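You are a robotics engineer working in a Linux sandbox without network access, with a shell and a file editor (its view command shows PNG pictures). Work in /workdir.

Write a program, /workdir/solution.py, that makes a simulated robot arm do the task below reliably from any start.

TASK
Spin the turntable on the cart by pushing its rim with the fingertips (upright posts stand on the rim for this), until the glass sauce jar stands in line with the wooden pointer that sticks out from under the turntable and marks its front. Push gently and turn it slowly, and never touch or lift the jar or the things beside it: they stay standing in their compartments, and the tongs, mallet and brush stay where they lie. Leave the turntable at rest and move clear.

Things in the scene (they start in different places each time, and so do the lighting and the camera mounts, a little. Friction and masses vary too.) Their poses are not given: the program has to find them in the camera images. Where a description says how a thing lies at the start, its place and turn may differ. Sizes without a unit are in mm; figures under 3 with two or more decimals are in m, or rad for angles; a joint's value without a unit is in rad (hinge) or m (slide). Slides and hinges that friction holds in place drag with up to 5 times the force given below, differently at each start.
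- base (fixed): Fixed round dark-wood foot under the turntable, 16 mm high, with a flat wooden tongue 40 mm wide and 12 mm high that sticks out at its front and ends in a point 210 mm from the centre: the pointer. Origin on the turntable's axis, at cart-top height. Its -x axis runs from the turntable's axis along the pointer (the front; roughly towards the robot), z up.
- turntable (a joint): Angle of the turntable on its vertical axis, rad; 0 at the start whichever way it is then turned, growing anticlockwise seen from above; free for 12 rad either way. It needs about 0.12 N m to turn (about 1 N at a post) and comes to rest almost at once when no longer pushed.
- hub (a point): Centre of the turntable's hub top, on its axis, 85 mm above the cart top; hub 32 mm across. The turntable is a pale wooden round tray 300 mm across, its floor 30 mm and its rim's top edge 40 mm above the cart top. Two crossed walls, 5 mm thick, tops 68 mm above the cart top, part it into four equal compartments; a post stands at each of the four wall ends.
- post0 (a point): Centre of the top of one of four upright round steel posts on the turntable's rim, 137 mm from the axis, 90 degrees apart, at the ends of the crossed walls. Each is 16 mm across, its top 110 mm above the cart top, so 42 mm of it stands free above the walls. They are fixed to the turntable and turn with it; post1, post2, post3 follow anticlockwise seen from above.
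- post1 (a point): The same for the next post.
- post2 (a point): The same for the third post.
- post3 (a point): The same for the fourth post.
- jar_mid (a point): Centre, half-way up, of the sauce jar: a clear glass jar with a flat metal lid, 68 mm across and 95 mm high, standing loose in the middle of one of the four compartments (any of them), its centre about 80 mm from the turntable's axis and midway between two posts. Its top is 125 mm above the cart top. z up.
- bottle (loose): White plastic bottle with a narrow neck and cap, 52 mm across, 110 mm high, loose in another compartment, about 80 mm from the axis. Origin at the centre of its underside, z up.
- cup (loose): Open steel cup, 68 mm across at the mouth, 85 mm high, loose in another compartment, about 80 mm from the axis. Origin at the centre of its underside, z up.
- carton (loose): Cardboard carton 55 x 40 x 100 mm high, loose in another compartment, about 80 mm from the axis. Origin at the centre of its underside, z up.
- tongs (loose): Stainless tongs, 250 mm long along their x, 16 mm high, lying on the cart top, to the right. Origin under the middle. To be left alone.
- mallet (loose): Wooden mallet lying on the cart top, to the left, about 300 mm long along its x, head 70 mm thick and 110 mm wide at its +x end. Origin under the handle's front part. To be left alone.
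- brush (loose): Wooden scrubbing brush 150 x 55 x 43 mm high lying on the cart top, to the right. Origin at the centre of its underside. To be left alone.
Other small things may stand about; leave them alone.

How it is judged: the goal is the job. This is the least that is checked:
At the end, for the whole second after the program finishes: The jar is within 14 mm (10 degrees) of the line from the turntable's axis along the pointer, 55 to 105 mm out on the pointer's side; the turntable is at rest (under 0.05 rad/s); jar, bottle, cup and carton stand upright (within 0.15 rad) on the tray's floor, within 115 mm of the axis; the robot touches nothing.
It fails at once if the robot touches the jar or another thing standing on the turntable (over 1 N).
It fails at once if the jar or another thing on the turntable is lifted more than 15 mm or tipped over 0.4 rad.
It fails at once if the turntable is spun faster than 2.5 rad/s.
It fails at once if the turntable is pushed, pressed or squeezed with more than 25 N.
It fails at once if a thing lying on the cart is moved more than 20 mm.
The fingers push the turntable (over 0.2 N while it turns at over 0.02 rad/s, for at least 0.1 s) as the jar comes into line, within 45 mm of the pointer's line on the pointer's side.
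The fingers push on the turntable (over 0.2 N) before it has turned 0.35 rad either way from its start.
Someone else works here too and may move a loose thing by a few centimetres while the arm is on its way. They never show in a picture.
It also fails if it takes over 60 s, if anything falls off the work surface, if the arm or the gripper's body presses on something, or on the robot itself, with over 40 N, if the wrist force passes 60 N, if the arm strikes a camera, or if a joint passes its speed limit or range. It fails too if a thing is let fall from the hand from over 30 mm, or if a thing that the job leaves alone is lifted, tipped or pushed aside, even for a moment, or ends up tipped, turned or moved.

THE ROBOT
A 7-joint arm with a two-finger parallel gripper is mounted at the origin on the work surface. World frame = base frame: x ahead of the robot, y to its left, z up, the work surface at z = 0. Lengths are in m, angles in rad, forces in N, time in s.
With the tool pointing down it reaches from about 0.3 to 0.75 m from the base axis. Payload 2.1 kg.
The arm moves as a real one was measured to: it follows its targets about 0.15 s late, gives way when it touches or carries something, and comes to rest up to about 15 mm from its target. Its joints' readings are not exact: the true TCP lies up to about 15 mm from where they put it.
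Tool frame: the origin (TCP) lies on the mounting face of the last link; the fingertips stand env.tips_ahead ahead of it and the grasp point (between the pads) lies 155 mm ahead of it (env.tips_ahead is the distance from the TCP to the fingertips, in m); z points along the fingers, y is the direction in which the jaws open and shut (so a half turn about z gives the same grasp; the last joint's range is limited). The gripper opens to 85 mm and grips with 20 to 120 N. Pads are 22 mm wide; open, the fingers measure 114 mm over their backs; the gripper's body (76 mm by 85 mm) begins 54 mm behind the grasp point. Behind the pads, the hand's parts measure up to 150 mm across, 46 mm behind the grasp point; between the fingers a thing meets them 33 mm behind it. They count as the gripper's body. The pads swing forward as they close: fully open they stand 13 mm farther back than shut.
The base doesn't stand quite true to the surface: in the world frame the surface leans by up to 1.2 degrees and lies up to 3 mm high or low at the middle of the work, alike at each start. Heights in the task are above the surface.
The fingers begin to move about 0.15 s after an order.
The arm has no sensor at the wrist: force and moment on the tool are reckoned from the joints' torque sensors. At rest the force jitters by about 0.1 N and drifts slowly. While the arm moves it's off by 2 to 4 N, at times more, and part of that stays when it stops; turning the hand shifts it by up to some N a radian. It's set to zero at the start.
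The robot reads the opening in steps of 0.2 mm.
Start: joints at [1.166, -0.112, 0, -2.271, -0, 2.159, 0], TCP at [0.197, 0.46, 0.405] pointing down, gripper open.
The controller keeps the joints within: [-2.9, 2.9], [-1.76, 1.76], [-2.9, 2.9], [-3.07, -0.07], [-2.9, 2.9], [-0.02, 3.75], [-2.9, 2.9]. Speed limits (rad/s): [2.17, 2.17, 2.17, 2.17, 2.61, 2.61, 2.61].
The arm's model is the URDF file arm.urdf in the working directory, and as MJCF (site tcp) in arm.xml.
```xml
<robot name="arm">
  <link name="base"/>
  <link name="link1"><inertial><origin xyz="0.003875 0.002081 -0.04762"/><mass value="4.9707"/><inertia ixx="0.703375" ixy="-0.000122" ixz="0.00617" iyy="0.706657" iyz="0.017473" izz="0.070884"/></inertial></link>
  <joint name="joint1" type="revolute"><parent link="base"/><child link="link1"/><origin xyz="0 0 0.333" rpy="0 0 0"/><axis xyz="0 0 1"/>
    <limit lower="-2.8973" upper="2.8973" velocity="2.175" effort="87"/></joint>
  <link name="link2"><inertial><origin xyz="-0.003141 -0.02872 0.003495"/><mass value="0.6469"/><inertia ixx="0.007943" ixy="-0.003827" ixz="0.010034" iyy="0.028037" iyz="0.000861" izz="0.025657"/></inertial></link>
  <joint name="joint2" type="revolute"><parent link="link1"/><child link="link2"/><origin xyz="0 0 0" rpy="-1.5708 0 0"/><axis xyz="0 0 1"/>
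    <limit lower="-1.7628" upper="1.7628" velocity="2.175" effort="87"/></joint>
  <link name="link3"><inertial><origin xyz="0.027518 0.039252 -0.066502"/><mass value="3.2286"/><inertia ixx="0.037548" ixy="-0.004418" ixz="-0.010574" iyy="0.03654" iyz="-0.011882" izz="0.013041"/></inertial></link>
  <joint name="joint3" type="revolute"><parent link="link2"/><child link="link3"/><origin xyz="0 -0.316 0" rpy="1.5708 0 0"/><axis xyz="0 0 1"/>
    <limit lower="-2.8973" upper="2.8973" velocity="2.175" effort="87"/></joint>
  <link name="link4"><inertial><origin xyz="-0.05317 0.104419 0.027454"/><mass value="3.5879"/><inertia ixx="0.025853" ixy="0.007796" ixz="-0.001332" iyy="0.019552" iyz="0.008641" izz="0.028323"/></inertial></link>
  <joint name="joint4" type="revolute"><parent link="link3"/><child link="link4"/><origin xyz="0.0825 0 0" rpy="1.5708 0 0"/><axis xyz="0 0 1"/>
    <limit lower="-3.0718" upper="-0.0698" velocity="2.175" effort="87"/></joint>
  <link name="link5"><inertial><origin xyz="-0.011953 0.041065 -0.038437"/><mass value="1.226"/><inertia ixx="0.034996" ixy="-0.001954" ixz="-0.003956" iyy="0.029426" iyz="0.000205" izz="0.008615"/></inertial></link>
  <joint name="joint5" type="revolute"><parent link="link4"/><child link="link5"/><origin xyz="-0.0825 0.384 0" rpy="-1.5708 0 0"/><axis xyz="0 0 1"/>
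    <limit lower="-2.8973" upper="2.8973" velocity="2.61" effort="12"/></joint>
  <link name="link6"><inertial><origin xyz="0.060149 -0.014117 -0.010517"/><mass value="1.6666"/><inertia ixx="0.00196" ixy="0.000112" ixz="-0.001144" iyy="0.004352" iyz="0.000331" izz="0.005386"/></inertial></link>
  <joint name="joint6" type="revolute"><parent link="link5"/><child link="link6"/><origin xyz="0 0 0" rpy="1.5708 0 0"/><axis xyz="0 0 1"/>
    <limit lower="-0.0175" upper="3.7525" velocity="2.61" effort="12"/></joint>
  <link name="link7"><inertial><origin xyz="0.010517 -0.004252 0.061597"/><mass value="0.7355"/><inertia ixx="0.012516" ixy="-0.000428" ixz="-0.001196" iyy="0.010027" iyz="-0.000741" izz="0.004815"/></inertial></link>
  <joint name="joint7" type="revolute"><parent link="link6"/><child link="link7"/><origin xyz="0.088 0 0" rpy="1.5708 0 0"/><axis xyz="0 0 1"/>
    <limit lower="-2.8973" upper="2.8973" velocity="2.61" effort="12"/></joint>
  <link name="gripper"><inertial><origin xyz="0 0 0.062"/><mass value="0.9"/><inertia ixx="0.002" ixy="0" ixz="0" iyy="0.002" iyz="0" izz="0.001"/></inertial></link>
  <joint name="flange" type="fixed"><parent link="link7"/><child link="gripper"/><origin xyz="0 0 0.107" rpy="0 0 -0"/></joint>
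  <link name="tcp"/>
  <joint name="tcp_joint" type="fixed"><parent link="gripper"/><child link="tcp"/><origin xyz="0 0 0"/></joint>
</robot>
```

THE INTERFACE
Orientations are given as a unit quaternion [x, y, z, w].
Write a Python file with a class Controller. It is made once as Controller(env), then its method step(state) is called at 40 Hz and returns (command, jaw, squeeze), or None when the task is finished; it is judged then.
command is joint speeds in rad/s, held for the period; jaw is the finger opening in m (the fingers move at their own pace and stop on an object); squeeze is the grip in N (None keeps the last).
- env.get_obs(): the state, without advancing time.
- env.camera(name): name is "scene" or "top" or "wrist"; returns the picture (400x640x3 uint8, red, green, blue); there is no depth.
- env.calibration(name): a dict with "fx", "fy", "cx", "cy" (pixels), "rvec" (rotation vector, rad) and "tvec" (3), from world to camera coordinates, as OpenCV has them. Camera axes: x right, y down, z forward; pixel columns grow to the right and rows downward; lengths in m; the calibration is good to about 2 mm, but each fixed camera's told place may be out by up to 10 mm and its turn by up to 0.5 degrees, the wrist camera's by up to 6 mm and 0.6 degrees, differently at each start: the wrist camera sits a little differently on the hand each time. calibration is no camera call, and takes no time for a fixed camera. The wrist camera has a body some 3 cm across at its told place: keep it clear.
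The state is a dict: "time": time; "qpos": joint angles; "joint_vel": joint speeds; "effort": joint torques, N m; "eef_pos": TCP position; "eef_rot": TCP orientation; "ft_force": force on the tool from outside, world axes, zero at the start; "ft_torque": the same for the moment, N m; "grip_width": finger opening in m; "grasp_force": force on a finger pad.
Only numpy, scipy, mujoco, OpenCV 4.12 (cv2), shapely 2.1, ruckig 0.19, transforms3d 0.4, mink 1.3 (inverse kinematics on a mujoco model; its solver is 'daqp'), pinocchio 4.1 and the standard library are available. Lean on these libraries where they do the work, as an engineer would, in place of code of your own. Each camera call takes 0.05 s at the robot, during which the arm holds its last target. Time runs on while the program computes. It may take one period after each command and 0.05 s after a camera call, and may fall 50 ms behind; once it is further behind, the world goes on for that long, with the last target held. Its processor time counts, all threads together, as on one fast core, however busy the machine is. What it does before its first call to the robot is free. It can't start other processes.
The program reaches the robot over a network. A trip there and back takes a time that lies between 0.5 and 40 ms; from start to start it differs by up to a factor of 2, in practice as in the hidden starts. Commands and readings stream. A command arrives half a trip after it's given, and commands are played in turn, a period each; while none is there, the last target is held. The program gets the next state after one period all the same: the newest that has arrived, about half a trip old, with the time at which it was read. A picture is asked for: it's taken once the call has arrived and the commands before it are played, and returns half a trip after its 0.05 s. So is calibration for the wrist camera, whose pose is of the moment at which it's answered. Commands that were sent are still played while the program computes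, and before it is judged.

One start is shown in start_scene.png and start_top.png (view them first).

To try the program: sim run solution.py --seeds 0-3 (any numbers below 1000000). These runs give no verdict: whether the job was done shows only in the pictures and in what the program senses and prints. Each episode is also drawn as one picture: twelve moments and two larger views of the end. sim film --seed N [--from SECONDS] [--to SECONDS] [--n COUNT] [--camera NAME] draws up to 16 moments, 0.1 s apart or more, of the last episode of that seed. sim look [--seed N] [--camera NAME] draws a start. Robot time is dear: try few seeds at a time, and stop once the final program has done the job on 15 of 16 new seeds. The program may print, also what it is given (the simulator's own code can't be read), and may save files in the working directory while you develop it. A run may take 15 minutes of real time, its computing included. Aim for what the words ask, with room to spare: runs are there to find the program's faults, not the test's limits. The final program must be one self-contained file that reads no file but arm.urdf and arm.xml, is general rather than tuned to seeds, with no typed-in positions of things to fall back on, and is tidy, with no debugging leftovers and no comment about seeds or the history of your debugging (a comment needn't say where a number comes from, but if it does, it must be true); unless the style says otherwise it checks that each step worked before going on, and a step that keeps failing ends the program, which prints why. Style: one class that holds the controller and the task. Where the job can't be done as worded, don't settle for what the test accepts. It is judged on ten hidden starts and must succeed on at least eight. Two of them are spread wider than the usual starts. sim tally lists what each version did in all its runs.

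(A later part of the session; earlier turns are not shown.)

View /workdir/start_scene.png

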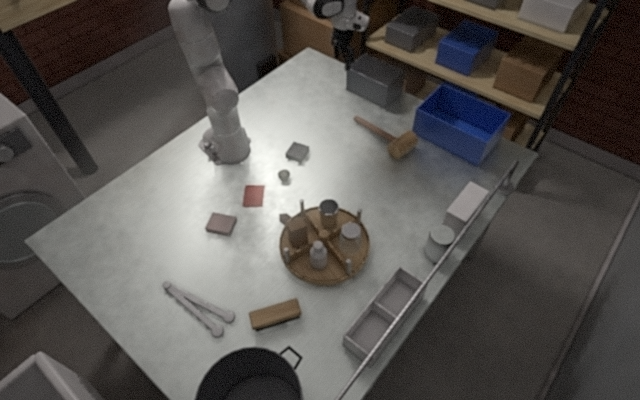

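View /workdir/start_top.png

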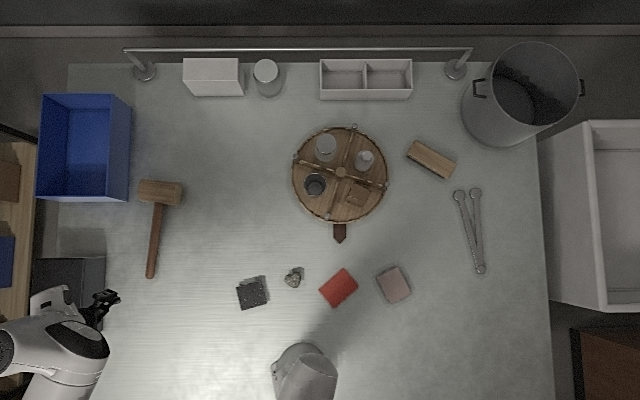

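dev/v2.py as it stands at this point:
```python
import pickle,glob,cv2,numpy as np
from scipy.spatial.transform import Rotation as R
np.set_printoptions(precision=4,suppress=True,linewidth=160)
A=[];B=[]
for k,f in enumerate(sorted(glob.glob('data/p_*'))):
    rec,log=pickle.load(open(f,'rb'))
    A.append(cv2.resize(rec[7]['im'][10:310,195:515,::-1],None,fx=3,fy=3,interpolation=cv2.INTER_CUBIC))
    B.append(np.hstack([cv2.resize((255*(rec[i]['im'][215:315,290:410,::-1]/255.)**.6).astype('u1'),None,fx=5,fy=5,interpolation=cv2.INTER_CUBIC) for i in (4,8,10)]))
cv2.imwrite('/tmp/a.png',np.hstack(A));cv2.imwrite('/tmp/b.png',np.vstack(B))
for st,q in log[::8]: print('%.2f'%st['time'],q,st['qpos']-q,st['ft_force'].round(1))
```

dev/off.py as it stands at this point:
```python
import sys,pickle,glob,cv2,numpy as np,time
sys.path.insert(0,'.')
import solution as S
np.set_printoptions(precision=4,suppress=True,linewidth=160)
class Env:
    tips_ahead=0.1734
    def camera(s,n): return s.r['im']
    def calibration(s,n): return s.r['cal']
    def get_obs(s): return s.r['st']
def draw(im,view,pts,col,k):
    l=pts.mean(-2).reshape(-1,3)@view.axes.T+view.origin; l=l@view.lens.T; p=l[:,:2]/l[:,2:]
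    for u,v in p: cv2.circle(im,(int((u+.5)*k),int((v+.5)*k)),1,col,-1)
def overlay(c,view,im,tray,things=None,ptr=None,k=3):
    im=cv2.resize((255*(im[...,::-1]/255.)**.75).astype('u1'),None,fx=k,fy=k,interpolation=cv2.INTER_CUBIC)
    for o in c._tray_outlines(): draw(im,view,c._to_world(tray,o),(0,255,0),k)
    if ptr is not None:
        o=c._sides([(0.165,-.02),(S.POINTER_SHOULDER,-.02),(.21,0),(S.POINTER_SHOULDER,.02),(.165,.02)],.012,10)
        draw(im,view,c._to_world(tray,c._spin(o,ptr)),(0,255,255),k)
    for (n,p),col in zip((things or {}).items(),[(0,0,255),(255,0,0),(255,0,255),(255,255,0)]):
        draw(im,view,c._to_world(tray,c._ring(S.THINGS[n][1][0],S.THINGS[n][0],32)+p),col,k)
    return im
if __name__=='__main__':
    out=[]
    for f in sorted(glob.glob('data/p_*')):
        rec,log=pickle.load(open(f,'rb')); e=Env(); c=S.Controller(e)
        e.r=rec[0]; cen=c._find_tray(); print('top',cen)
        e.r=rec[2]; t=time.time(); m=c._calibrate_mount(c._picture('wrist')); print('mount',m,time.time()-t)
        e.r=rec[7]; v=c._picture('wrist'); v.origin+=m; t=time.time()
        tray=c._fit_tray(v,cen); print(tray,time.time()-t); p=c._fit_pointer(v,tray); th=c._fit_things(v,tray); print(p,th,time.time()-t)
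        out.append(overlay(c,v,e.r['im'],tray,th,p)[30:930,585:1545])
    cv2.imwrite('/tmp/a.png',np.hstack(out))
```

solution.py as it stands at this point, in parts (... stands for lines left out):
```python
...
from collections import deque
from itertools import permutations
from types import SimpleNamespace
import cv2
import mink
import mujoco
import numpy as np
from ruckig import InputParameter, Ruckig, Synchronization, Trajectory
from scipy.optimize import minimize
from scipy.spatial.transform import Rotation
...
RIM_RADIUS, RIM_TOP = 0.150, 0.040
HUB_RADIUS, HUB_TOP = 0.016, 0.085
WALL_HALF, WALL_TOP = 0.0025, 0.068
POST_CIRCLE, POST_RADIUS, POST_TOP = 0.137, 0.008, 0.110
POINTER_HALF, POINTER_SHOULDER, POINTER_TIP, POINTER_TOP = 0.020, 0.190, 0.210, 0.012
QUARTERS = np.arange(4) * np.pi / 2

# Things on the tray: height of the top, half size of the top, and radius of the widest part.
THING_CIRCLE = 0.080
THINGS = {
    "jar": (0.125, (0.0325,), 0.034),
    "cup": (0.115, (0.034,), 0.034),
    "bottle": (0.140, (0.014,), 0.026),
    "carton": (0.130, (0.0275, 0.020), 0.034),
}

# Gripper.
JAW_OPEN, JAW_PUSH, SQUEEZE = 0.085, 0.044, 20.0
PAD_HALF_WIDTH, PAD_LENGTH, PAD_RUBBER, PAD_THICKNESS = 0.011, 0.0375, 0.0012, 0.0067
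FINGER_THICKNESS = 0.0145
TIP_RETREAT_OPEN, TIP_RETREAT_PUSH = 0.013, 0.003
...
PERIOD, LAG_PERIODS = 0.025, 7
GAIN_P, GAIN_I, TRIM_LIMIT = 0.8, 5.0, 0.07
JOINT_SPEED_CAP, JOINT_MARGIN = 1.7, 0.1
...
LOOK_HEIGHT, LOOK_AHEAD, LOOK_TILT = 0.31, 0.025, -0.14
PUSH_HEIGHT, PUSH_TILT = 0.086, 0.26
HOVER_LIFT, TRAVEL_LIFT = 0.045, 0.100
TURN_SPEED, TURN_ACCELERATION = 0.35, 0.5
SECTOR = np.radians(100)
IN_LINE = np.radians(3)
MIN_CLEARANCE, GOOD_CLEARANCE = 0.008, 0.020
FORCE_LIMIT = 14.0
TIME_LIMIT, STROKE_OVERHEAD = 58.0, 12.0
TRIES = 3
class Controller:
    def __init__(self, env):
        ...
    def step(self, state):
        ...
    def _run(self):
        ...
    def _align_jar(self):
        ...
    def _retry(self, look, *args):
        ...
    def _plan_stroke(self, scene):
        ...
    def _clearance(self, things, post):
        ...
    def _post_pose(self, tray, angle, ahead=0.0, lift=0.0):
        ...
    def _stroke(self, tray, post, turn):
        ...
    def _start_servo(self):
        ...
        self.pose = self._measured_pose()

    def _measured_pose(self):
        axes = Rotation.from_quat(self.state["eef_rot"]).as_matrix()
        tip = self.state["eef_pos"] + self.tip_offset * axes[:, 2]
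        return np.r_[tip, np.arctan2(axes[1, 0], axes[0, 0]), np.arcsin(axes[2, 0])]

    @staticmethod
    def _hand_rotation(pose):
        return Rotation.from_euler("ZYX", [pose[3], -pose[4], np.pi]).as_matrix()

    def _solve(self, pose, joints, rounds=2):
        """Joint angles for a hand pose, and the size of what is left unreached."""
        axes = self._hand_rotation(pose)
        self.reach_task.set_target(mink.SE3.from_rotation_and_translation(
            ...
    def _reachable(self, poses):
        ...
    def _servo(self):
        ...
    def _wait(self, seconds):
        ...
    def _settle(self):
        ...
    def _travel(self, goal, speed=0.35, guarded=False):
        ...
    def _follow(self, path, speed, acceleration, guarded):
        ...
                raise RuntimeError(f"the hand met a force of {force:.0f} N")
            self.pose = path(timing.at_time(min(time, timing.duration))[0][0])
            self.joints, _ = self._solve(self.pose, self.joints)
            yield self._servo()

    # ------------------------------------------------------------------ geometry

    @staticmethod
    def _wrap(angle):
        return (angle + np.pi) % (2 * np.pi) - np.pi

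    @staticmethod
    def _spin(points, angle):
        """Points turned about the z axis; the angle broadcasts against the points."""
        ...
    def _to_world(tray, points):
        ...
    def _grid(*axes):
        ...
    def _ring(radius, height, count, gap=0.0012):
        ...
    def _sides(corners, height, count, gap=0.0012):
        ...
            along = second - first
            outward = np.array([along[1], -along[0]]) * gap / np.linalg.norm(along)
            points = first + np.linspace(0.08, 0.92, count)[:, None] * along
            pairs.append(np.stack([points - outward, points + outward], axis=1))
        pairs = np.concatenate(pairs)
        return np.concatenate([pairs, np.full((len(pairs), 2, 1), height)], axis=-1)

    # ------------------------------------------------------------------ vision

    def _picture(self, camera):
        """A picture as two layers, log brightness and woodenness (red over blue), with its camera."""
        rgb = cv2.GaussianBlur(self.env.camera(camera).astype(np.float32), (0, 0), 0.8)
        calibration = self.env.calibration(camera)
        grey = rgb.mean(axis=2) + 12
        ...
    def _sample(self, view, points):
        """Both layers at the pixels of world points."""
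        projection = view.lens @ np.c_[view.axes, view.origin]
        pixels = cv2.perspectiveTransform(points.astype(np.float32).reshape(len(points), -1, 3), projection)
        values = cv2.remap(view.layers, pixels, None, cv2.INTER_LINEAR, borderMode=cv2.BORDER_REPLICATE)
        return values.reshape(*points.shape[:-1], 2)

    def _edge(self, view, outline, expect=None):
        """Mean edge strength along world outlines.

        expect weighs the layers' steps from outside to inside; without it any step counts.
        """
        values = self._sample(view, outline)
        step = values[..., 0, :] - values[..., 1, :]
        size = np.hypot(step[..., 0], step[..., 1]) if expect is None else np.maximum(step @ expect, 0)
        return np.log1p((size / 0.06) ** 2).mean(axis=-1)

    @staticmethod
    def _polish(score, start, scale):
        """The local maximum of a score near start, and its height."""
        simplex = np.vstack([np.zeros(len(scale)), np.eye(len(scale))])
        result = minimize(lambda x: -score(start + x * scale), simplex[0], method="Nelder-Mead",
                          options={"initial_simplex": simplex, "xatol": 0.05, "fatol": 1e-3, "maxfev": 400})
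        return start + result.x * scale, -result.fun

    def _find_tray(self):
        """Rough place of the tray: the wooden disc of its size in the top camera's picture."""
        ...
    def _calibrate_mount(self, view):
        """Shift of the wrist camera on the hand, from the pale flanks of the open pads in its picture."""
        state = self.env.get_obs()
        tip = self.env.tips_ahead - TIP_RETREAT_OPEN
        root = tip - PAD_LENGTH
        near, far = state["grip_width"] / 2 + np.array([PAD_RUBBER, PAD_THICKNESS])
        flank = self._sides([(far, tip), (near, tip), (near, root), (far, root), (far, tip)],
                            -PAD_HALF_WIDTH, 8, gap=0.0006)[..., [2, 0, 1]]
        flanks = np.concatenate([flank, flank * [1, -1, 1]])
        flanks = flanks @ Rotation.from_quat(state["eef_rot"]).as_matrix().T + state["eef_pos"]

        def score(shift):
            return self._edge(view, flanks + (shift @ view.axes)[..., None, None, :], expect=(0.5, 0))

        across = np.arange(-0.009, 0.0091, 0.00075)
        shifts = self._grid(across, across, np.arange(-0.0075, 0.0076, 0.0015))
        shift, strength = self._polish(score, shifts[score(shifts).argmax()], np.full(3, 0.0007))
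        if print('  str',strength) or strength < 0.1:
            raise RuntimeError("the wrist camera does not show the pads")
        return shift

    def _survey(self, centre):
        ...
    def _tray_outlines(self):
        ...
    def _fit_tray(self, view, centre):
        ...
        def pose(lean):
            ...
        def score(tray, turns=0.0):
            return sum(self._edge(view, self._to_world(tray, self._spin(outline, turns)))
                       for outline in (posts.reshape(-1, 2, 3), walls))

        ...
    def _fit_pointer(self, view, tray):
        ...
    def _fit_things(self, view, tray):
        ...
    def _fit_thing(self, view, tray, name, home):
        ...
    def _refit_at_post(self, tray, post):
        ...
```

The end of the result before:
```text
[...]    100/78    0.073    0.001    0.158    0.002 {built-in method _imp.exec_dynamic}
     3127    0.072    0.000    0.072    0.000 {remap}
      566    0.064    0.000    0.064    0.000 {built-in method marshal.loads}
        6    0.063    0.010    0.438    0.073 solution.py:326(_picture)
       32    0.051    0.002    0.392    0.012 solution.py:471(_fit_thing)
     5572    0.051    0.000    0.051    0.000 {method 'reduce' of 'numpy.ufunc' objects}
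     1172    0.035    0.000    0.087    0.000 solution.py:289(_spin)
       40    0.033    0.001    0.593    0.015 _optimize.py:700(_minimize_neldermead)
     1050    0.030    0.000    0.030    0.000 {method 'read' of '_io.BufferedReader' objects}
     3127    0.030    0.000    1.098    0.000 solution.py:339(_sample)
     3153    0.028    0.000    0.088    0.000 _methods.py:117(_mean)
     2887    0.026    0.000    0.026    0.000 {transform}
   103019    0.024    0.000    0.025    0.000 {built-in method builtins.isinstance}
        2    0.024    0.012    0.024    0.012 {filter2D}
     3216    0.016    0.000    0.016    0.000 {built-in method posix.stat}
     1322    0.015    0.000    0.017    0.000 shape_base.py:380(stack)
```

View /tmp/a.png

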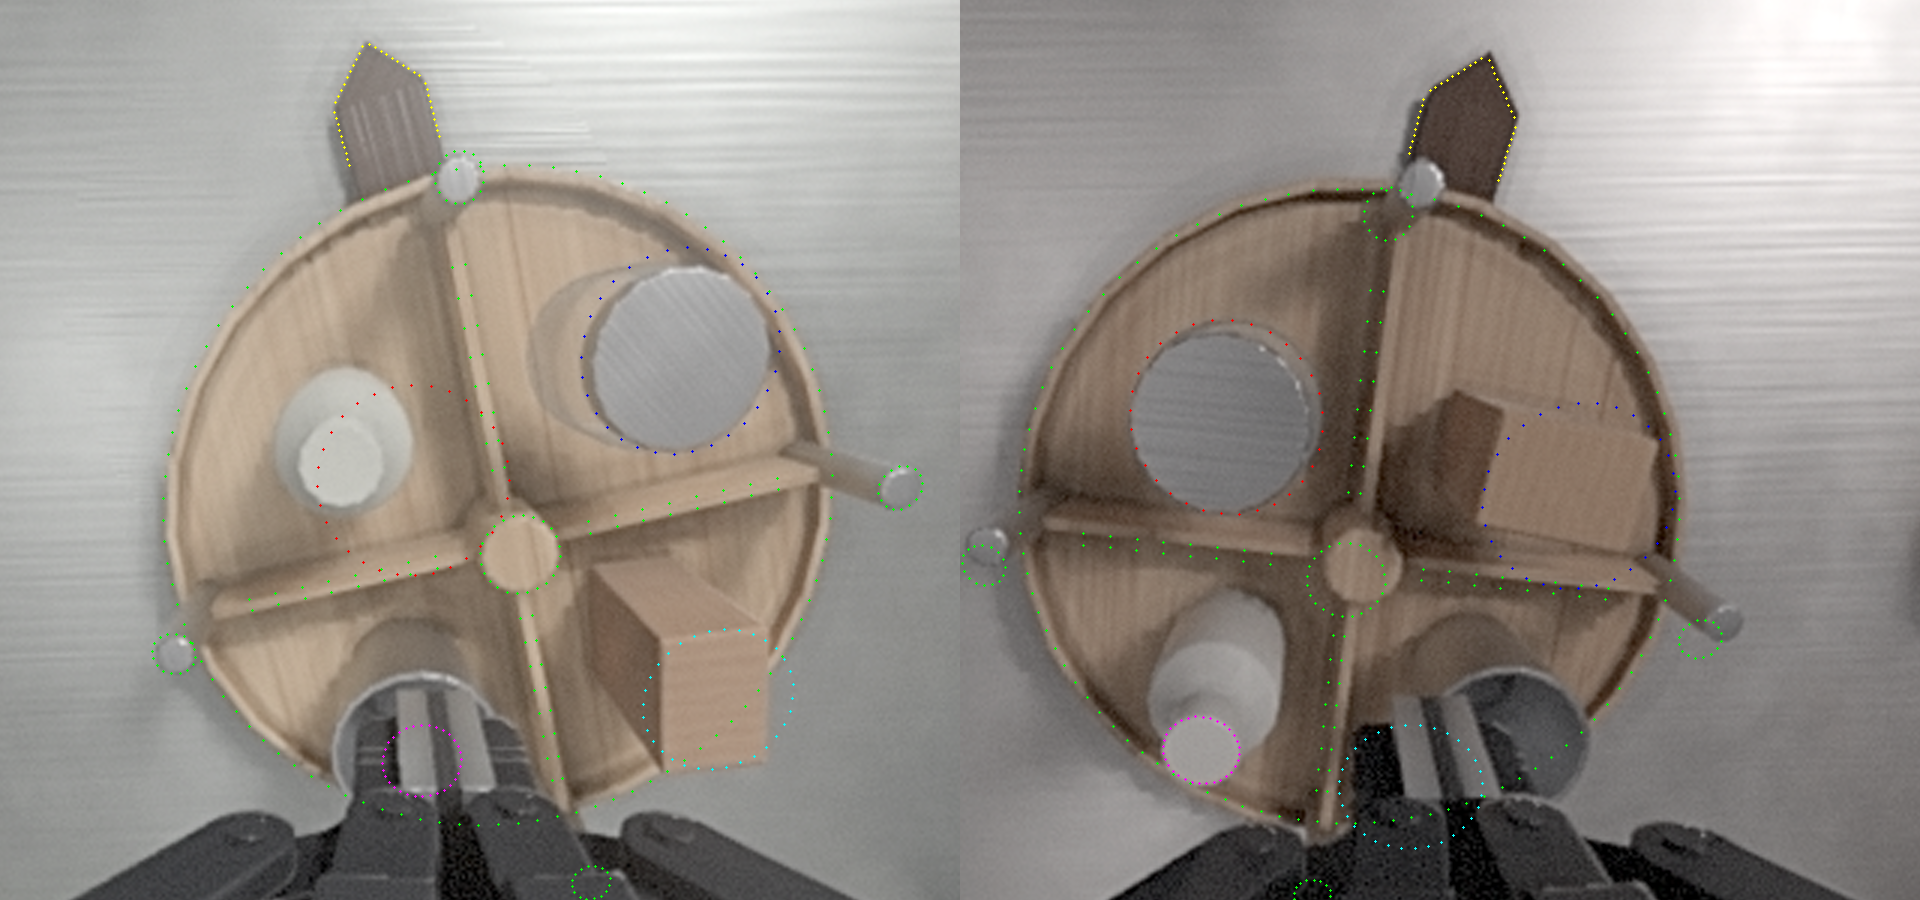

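```bash
cd /workdir; cat > dev/mk.py <<'E'
# builds a recording copy of the solution
import sys
src=open('solution.py').read()
extra=open(sys.argv[1]).read() if len(sys.argv)>1 else ''
open('dev/rec.py','w').write(src+'''
import pickle as _pk, time as _t
_Base=Controller
class _Env:
    def __init__(s,e): s.e=e; s.tips_ahead=e.tips_ahead; s.rec=[]
    def get_obs(s): return s.e.get_obs()
    def camera(s,n): s.im=s.e.camera(n); return s.im
    def calibration(s,n):
        c=s.e.calibration(n); s.rec.append(dict(name=n,im=s.im,cal=c,st=s.e.get_obs())); return c
class Controller(_Base):
    def __init__(s,env): s.log=[]; super().__init__(_Env(env))
    def step(s,st):
        r=super().step(st)
        s.log.append((st['time'],s.pose.copy(),s._measured_pose(),np.array(st['ft_force']),s.trim.copy(),st['grip_width'],st['grasp_force'],np.array(st['qpos'])))
        if r is None:
            f='data/r_%d.pkl'%(_t.time()*1000); print('saved',f); _pk.dump((s.env.rec,s.log),open(f,'wb'))
        return r
'''+extra)
E
cat > dev/x_look.py <<'E'
    def _align_jar(s):
        c=s._find_tray(); print(c)
        yield from s._travel([c[0]+LOOK_AHEAD,c[1],LOOK_HEIGHT,0,LOOK_TILT]); yield from s._wait(0.5)
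        s._picture('wrist'); print(s.state['time'],s._measured_pose()-s.pose)
        yield from s._travel([c[0]+LOOK_AHEAD-.01,c[1]+.02,LOOK_HEIGHT,0.8,LOOK_TILT]); yield from s._wait(0.5)
        s._picture('wrist')
E
python dev/mk.py dev/x_look.py; sim run dev/rec.py --seeds 2-9 | grep -v drawn
python - <<'E'
import pickle,glob,cv2,numpy as np
ims=[]
for f in sorted(glob.glob('data/r_*')):
    rec,log=pickle.load(open(f,'rb')); ims.append(cv2.resize(rec[1]['im'][0:320,180:500,::-1],None,fx=1.5,fy=1.5,interpolation=cv2.INTER_CUBIC))
cv2.imwrite('/tmp/a.png',np.vstack([np.hstack(ims[:4]),np.hstack(ims[4:8])]))
E
```

View /tmp/a.png

```text
seed 2: ran (6.52 s, 0.06 s of it while the program computed)
  peaks (forces smoothed over 0.04 s; joint_speed as a share of its limit): {'wrist_N': 2.76, 'joint_speed': 0.47}
  printed:
    [5.85000000e-01 5.55111512e-16 0.00000000e+00]
    3.0583 [-7.82544879e-05  5.92976359e-03 -7.08100185e-04 -3.36695371e-03
     -1.19221507e-02]
    saved data/r_1799217503938.pkl
seed 3: ran (6.85 s, 0.07 s of it while the program computed)
  peaks (forces smoothed over 0.04 s; joint_speed as a share of its limit): {'wrist_N': 3.12, 'joint_speed': 0.48}
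  printed:
    [ 0.555 -0.165  0.   ]
    3.3917 [-0.00237557  0.00315723 -0.00337545 -0.01033428 -0.01960666]
    saved data/r_1799217502328.pkl
seed 4: ran (6.62 s, 0.12 s of it while the program computed)
  peaks (forces smoothed over 0.04 s; joint_speed as a share of its limit): {'wrist_N': 2.01, 'joint_speed': 0.44}
  printed:
    [ 0.56 -0.04  0.  ]
    3.1667 [ 1.50897310e-05  5.11781791e-04 -1.98535736e-05 -5.12322092e-03
     -1.20079243e-02]
    saved data/r_1799217505384.pkl
seed 5: ran (6.19 s, 0.08 s of it while the program computed)
  peaks (forces smoothed over 0.04 s; joint_speed as a share of its limit): {'wrist_N': 2.36, 'joint_speed': 0.46}
  printed:
    [0.565 0.17  0.   ]
    2.7333 [ 0.0009073  -0.00440736 -0.00105886 -0.02724547 -0.01608786]
    saved data/r_1799217504710.pkl
seed 6: ran (6.58 s)
  peaks (forces smoothed over 0.04 s; joint_speed as a share of its limit): {'wrist_N': 1.96, 'joint_speed': 0.46}
  printed:
    [ 0.56  -0.075  0.   ]
    3.125 [ 0.00093476 -0.00382111  0.00022606 -0.01550042 -0.00901758]
    saved data/r_1799217516089.pkl
seed 7: ran (6.21 s, 0.07 s of it while the program computed)
  peaks (forces smoothed over 0.04 s; joint_speed as a share of its limit): {'wrist_N': 2.85, 'joint_speed': 0.46}
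  printed:
    [0.54  0.115 0.   ]
    2.75 [-0.00546159 -0.00458901 -0.00444071 -0.02731935 -0.0302733 ]
    saved data/r_1799217519676.pkl
seed 8: ran (6.16 s)
  peaks (forces smoothed over 0.04 s; joint_speed as a share of its limit): {'wrist_N': 2.96, 'joint_speed': 0.47}
  printed:
    [0.56  0.125 0.   ]
    2.7 [-0.00299931 -0.00382276 -0.00473465 -0.02647959 -0.02414794]
    saved data/r_1799217521306.pkl
seed 9: ran (6.48 s)
  peaks (forces smoothed over 0.04 s; joint_speed as a share of its limit): {'wrist_N': 2.8, 'joint_speed': 0.49}
  printed:
    [5.95000000e-01 5.55111512e-16 0.00000000e+00]
    3.025 [-9.84422022e-05  4.53243144e-03 -8.49897812e-04 -4.98012464e-03
     -1.03199617e-02]
    saved data/r_1799217524568.pkl
8 run
```

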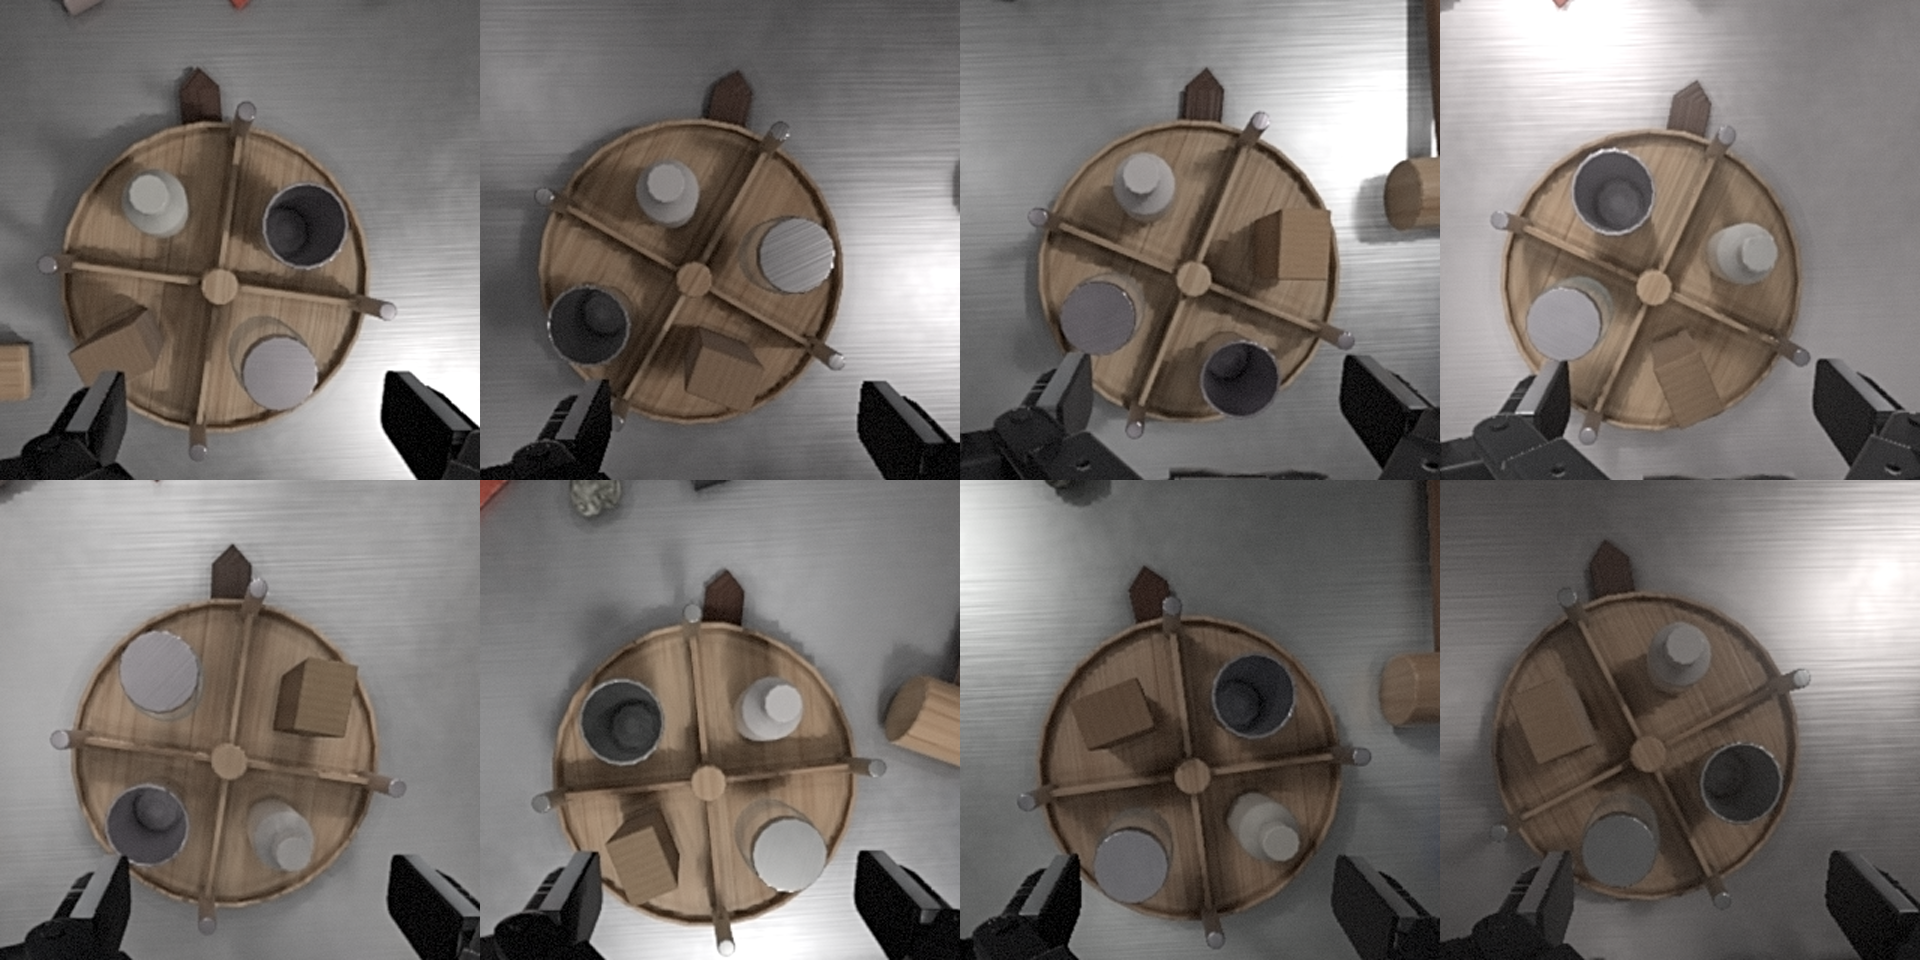

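```bash
cd /workdir; python - <<'E'
s=open('solution.py').read()
a=s.index('    @staticmethod\n    def _ring'); b=s.index('    # ------------------------------------------------------------------ vision')
s=s[:a]+'''    @staticmethod
    def _outline(points, outward, height):
        """A level outline: for each point the four around it (inside, outside, before, after), shape (n, 4, 3)."""
        along = outward @ [[0, 1], [-1, 0]]
        crosses = points[:, None] + np.stack([-outward, outward, -along, along], axis=1)
        return np.concatenate([crosses, np.full((len(points), 4, 1), height)], axis=-1).astype(np.float32)

    def _ring(self, radius, height, count, gap=0.0012):
        angle = np.linspace(0, 2 * np.pi, count, endpoint=False)
        outward = np.c_[np.cos(angle), np.sin(angle)]
        return self._outline(radius * outward, gap * outward, height)

    def _sides(self, corners, height, count, gap=0.0012):
        """Outline of the sides of an anticlockwise chain of corners."""
        corners = np.array(corners)
        along = np.diff(corners, axis=0)
        points = corners[:-1, None] + np.linspace(0.1, 0.9, count)[:, None] * along[:, None]
        outward = along @ [[0, -1], [1, 0]] / np.linalg.norm(along, axis=1, keepdims=True)
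        return self._outline(points.reshape(-1, 2), gap * np.repeat(outward, count, axis=0), height)

'''+s[b:]
a=s.index('    def _edge'); b=s.index('    @staticmethod\n    def _polish')
s=s[:a]+'''    def _edge(self, view, outline, expect=None):
        """How well world outlines lie on edges: steps across them count for, steps along them against.

        expect weighs the layers' steps from outside to inside; without it any step counts.
        """
        values = self._sample(view, outline)
        across, along = values[..., 0, :] - values[..., 1, :], values[..., 2, :] - values[..., 3, :]
        if expect is None:
            across, along = (step[..., 0] ** 2 + step[..., 1] ** 2 for step in (across, along))
        else:
            weights = np.float32(expect)
            across, along = np.maximum(across @ weights, 0) ** 2, (along @ weights) ** 2
        return np.log((across + EDGE_NOISE ** 2) / (along + EDGE_NOISE ** 2)).mean(axis=-1)

'''+s[b:]
s=s.replace("reshape(-1, 2, 3)","reshape(-1, 4, 3)")
s=s.replace("TRIES = 3\n","TRIES = 3\n\n# Vision.\nEDGE_NOISE = 0.05\n")
s=s.replace('(0.0325,)','(0.0305,)').replace('(0.115, (0.034,)','(0.115, (0.0335,)')
a=s.index('        across = np.arange(-0.009'); b=s.index('        if print',a)
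s=s[:a]+'''        across = np.arange(-0.009, 0.0091, 0.001)
        shifts = self._grid(across, across, [-0.005, 0, 0.005])
        shift, strength = self._polish(score, shifts[score(shifts).argmax()], np.array([0.0007, 0.0007, 0.002]))
'''+s[b:]
s=s.replace("-PAD_HALF_WIDTH, 8, gap=0.0006","-PAD_HALF_WIDTH, 4, gap=0.0008")
open('solution.py','w').write(s)
s=open('dev/off.py').read()
a=s.index("if __name__")
s=s[:a]+'''if __name__=='__main__':
    out=[]
    for f in sorted(glob.glob('data/r_*'))[:8]:
        rec,log=pickle.load(open(f,'rb')); e=Env(); c=S.Controller(e)
        e.r=rec[0]; cen=c._find_tray(); print('== top',cen)
        for i in (1,2):
            e.r=rec[i]; t=time.time(); v=c._picture('wrist'); m=c._calibrate_mount(v); print('mount',m*1000,time.time()-t)
            v.origin+=m; t=time.time()
            tray=c._fit_tray(v,cen); print('tray',tray,time.time()-t); p=c._fit_pointer(v,tray); th=c._fit_things(v,tray)
            print('ptr %.2f err %.2f'%(np.degrees(p+tray[5]),np.degrees(c._wrap(p-np.arctan2(*th['jar'][1::-1])))),{n:(np.abs(q[:2])*1000).round(1).tolist() for n,q in th.items()},time.time()-t)
            if i==int(sys.argv[1]): out.append(overlay(c,v,e.r['im'],tray,th,p,2)[40:640,380:940])
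    cv2.imwrite('/tmp/a.png',np.vstack([np.hstack(out[:4]),np.hstack(out[4:8])]))
'''
open('dev/off.py','w').write(s)
E
python dev/off.py 1
```

View /tmp/a.png

```text
== top [ 0.555 -0.165  0.   ]
  str 1.9183707237243652
mount [ 1.2919 -1.1754 -1.7631] 0.022100448608398438
  str 1.3248777389526367
  posts 2.3931608 0.444502
tray [ 0.5671 -0.1748  0.0009 -0.0285 -0.0117  1.4306] 0.17597031593322754
  max 3.21149 -0.06217622
{'jar': array([4.6 , 1.25, 1.36, 2.31]), 'cup': array([3.4 , 1.41, 1.25, 1.94]), 'bottle': array([2.1 , 2.65, 1.01, 0.82]), 'carton': array([1.66, 1.42, 1.55, 1.41])}
ptr 183.40 err 59.02 {'jar': [62.6, 57.2], 'cup': [62.8, 60.8], 'bottle': [57.5, 62.7], 'carton': [73.8, 65.3]} 0.621711254119873
  str 1.7328789234161377
mount [ 1.513  -1.2707 -2.1569] 0.021190643310546875
  str 0.985335111618042
  posts 2.1570196 0.3792898
tray [ 0.5657 -0.1749 -0.001  -0.001  -0.005   1.4534] 0.1938319206237793
  max 1.7951351 -0.06670377
{'jar': array([4.47, 1.43, 1.09, 2.56]), 'cup': array([3.24, 1.31, 1.03, 1.99]), 'bottle': array([2.02, 2.58, 0.79, 0.86]), 'carton': array([1.75, 1.25, 1.9 , 1.45])}
ptr 183.60 err 57.19 {'jar': [63.6, 59.6], 'cup': [59.7, 59.6], 'bottle': [55.0, 69.2], 'carton': [73.5, 59.6]} 0.4693727493286133
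== top [0.585 0.    0.   ]
  str 1.718463659286499
mount [1.9424 3.5715 1.6653] 0.02284717559814453
  str 1.3736368417739868
  posts 2.203299 0.26705915
tray [ 0.589  -0.0185 -0.0031  0.009   0.0059  1.0131] 0.32726001739501953
  max 1.5702273 -0.10862444
{'jar': array([2.72, 1.5 , 3.62, 1.14]), 'cup': array([2.24, 1.57, 3.24, 1.11]), 'bottle': array([0.93, 2.45, 2.44, 0.87]), 'carton': array([1.72, 1.57, 1.52, 1.73])}
ptr 166.20 err 60.60 {'jar': [61.0, 66.7], 'cup': [50.6, 68.5], 'bottle': [53.0, 61.7], 'carton': [65.3, 46.9]} 1.2526123523712158
  str 1.4575754404067993
mount [1.0345 3.0291 0.5591] 0.02162003517150879
  str 1.3794487714767456
  posts 2.6880956 0.4090634
tray [ 0.5881 -0.0041 -0.0056 -0.0289  0.0103  1.0682] 0.15282058715820312
  max 1.1765063 -0.14569
{'jar': array([2.79, 1.7 , 4.02, 1.07]), 'cup': array([1.95, 1.39, 3.43, 1.11]), 'bottle': array([0.9 , 2.37, 2.08, 0.83]), 'carton': array([1.67, 1.52, 1.65, 1.92])}
ptr 167.60 err 59.88 {'jar': [61.3, 64.7], 'cup': [56.7, 68.2], 'bottle': [55.9, 61.2], 'carton': [60.1, 51.2]} 0.9572951793670654
== top [0.565 0.17  0.   ]
  str 1.6726762056350708
mount [ 2.0878 -5.2316  0.8836] 0.02266860008239746
  str 1.350051760673523
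  posts 2.8253856 0.47641683
tray [ 0.5777  0.1622 -0.0077 -0.0036 -0.021   1.1962] 0.18141508102416992
  max 2.1129706 -0.04676706
{'jar': array([1.6 , 1.34, 2.52, 4.36]), 'cup': array([1.49, 1.38, 2.04, 3.12]), 'bottle': array([1.31, 2.29, 0.91, 1.9 ]), 'carton': array([2.65, 1.93, 1.27, 1.69])}
ptr 173.00 err 146.05 {'jar': [68.0, 60.4], 'cup': [59.3, 50.6], 'bottle': [62.5, 66.7], 'carton': [75.7, 58.9]} 1.3507146835327148
  str 1.930126428604126
mount [ 2.3376 -5.7673  1.6804] 0.024424314498901367
  str 1.4728695154190063
  posts 4.9276915 0.8628609
tray [ 0.5779  0.1657  0.0032 -0.0457 -0.0447  1.1575] 0.20676159858703613
  max 2.4525871 -0.022613212
{'jar': array([1.21, 1.41, 2.39, 3.7 ]), 'cup': array([1.16, 1.42, 1.85, 2.81]), 'bottle': array([1.18, 2.34, 0.82, 1.79]), 'carton': array([2.72, 1.35, 1.4 , 1.85])}
ptr 173.20 err 151.62 {'jar': [62.8, 62.2], 'cup': [59.6, 55.9], 'bottle': [69.4, 56.2], 'carton': [67.0, 55.5]} 0.48071956634521484
== top [ 0.56 -0.04  0.  ]
  str 1.7157764434814453
mount [ 2.1217 -3.3113  3.522 ] 0.021918535232543945
  str 1.2306851148605347
  posts 4.2442565 0.5671122
tray [ 0.5757 -0.0616  0.0034 -0.0448 -0.0266  1.1212] 0.21400666236877441
  max 2.7605958 -0.021890396
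{'jar': array([1.46, 3.64, 2.03, 0.92]), 'cup': array([1.33, 2.71, 1.6 , 0.97]), 'bottle': array([1.97, 1.56, 0.79, 0.94]), 'carton': array([1.46, 1.57, 1.4 , 1.52])}
ptr 166.60 err -36.51 {'jar': [61.6, 53.8], 'cup': [61.4, 55.1], 'bottle': [57.2, 60.2], 'carton': [57.2, 60.3]} 1.1105241775512695
  str 1.2603493928909302
mount [ 3.8668 -5.8491 -5.2734] 0.0213315486907959
  str 1.1118041276931763
  posts 4.4480658 0.47611827
tray [ 0.5817 -0.0512 -0.004  -0.0271 -0.0201  1.134 ] 0.197066068649292
  max 2.759828 -0.021961072
{'jar': array([1.37, 3.63, 1.98, 0.95]), 'cup': array([1.46, 2.73, 1.55, 0.99]), 'bottle': array([2.04, 1.35, 0.72, 0.94]), 'carton': array([1.32, 1.52, 1.15, 1.26])}
ptr 167.40 err -35.74 {'jar': [61.0, 54.6], 'cup': [61.0, 57.8], 'bottle': [57.9, 60.8], 'carton': [47.5, 29.1]} 0.4390678405761719
== top [ 0.56  -0.075  0.   ]
  str 1.9850831031799316
mount [ 2.9098 -0.0872 -3.1506] 0.0253446102142334
  str 1.6360763311386108
  posts 3.6228495 0.48106492
tray [ 0.5699 -0.0842  0.0055 -0.0472 -0.0404  1.4019] 0.4367678165435791
  max 3.25745 -0.022738669
{'jar': array([1.5 , 2.25, 2.83, 1.46]), 'cup': array([1.4 , 1.89, 2.11, 1.48]), 'bottle': array([0.8 , 0.89, 1.99, 1.99]), 'carton': array([2.79, 1.58, 1.46, 1.2 ])}
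ptr 176.80 err -126.78 {'jar': [59.3, 55.8], 'cup': [65.3, 58.3], 'bottle': [54.1, 60.1], 'carton': [60.2, 59.0]} 0.9268856048583984
  str 1.7370043992996216
mount [ 3.0989  0.0295 -3.5322] 0.028934717178344727
  str 1.387513279914856
  posts 1.820332 0.37433586
tray [ 0.5727 -0.0818  0.0003 -0.0027 -0.0104  1.3882] 0.15489625930786133
  max 2.7441132 -0.04135225
{'jar': array([1.49, 2.46, 3.41, 1.41]), 'cup': array([1.4 , 2.03, 2.82, 1.49]), 'bottle': array([1.14, 0.83, 1.59, 2.04]), 'carton': array([2.63, 1.38, 1.37, 1.16])}
ptr 177.00 err -128.06 {'jar': [54.6, 55.6], 'cup': [62.5, 63.1], 'bottle': [61.4, 54.0], 'carton': [64.8, 66.6]} 0.4207332134246826
== top [0.54  0.115 0.   ]
  str 1.8467093706130981
mount [-0.9187 -0.4512 -2.7782] 0.023839712142944336
  str 1.6298456192016602
  posts 2.7284577 0.4187043
tray [ 0.5632  0.1107 -0.0156 -0.0267 -0.0427  0.0766] 0.6481626033782959
  max 1.7261444 -0.19480772
{'jar': array([2.89, 1.82, 4.05, 1.63]), 'cup': array([2.27, 1.61, 3.77, 1.95]), 'bottle': array([0.84, 2.72, 1.72, 0.88]), 'carton': array([1.44, 1.67, 1.55, 2.7 ])}
ptr 172.00 err 125.61 {'jar': [65.5, 59.0], 'cup': [61.4, 67.4], 'bottle': [58.5, 61.3], 'carton': [59.0, 61.8]} 1.2504193782806396
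  str 1.8019939661026
mount [-0.5893 -1.1779 -1.4641] 0.023031949996948242
  str 1.7470574378967285
  posts 2.5908911 0.60714054
tray [ 0.5586  0.108  -0.0053 -0.0548 -0.0365  0.0714] 0.18427443504333496
  max 2.1652653 -0.15744689
{'jar': array([2.61, 1.76, 4.34, 1.76]), 'cup': array([1.93, 1.52, 3.62, 1.68]), 'bottle': array([0.85, 2.76, 2.09, 0.93]), 'carton': array([1.67, 1.36, 1.71, 2.63])}
ptr 170.80 err -62.89 {'jar': [56.4, 66.2], 'cup': [67.8, 55.8], 'bottle': [57.4, 58.0], 'carton': [57.5, 62.6]} 0.45046019554138184
== top [0.56  0.125 0.   ]
  str 1.7260184288024902
mount [-0.997   0.9755 -1.0282] 0.02137303352355957
  str 1.6314754486083984
  posts 2.3048007 0.378011
tray [ 0.5818  0.131  -0.0054  0.0116  0.036   0.1169] 0.28743648529052734
  max 2.8147721 -0.03899178
{'jar': array([1.5 , 3.65, 1.48, 2.79]), 'cup': array([1.53, 2.91, 1.43, 2.28]), 'bottle': array([2.8 , 2.14, 1.11, 0.89]), 'carton': array([1.62, 1.74, 2.73, 1.48])}
ptr 191.80 err 43.76 {'jar': [69.0, 55.2], 'cup': [55.9, 60.6], 'bottle': [45.3, 60.2], 'carton': [70.9, 54.6]} 0.8098952770233154
  str 1.4474804401397705
mount [-0.707   1.0879 -0.1583] 0.02022242546081543
  str 1.6056267023086548
  posts 4.195198 0.5400557
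tray [ 0.5754  0.1242  0.0011  0.0061 -0.0452  0.0946] 0.1693553924560547
  max 1.2119993 -0.02913468
{'jar': array([1.34, 3.36, 1.34, 2.53]), 'cup': array([1.46, 2.89, 1.25, 1.9 ]), 'bottle': array([2.68, 2.44, 0.98, 0.75]), 'carton': array([1.24, 1.62, 2.66, 1.4 ])}
ptr 190.20 err -132.10 {'jar': [61.4, 57.5], 'cup': [57.6, 58.2], 'bottle': [55.4, 57.8], 'carton': [57.6, 55.6]} 0.4129657745361328
== top [0.595 0.    0.   ]
  str 1.8476742506027222
mount [ 3.2814 -0.2649 -1.7779] 0.02120494842529297
  str 0.8508159518241882
  posts 2.0961044 0.3463211
tray [ 0.5989 -0.0247 -0.0011 -0.0325 -0.0077  0.4321] 0.512300968170166
  max 1.1623791 -0.058083784
{'jar': array([3.62, 1.15, 1.06, 2.3 ]), 'cup': array([2.91, 1.15, 1.15, 1.76]), 'bottle': array([1.54, 2.18, 0.83, 0.72]), 'carton': array([1.5 , 1.56, 1.52, 1.21])}
ptr 191.60 err 115.88 {'jar': [48.2, 59.4], 'cup': [57.4, 51.2], 'bottle': [66.6, 62.5], 'carton': [53.2, 53.2]} 0.9966135025024414
  str 1.1459810733795166
mount [ 3.6681 -0.4088 -1.86  ] 0.02377605438232422
  str 0.876563310623169
  posts 3.9712734 0.29446304
tray [ 0.5958 -0.0138  0.006  -0.0653 -0.0022  0.4761] 0.19412922859191895
  max 2.4085567 -0.03337601
{'jar': array([3.63, 1.18, 1.27, 2.13]), 'cup': array([2.72, 1.07, 1.21, 1.54]), 'bottle': array([1.26, 2.07, 0.95, 0.91]), 'carton': array([1.75, 1.64, 1.78, 1.35])}
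ptr 191.20 err 117.60 {'jar': [51.1, 53.5], 'cup': [51.8, 54.6], 'bottle': [62.5, 58.3], 'carton': [59.5, 53.5]} 0.4531979560852051
```

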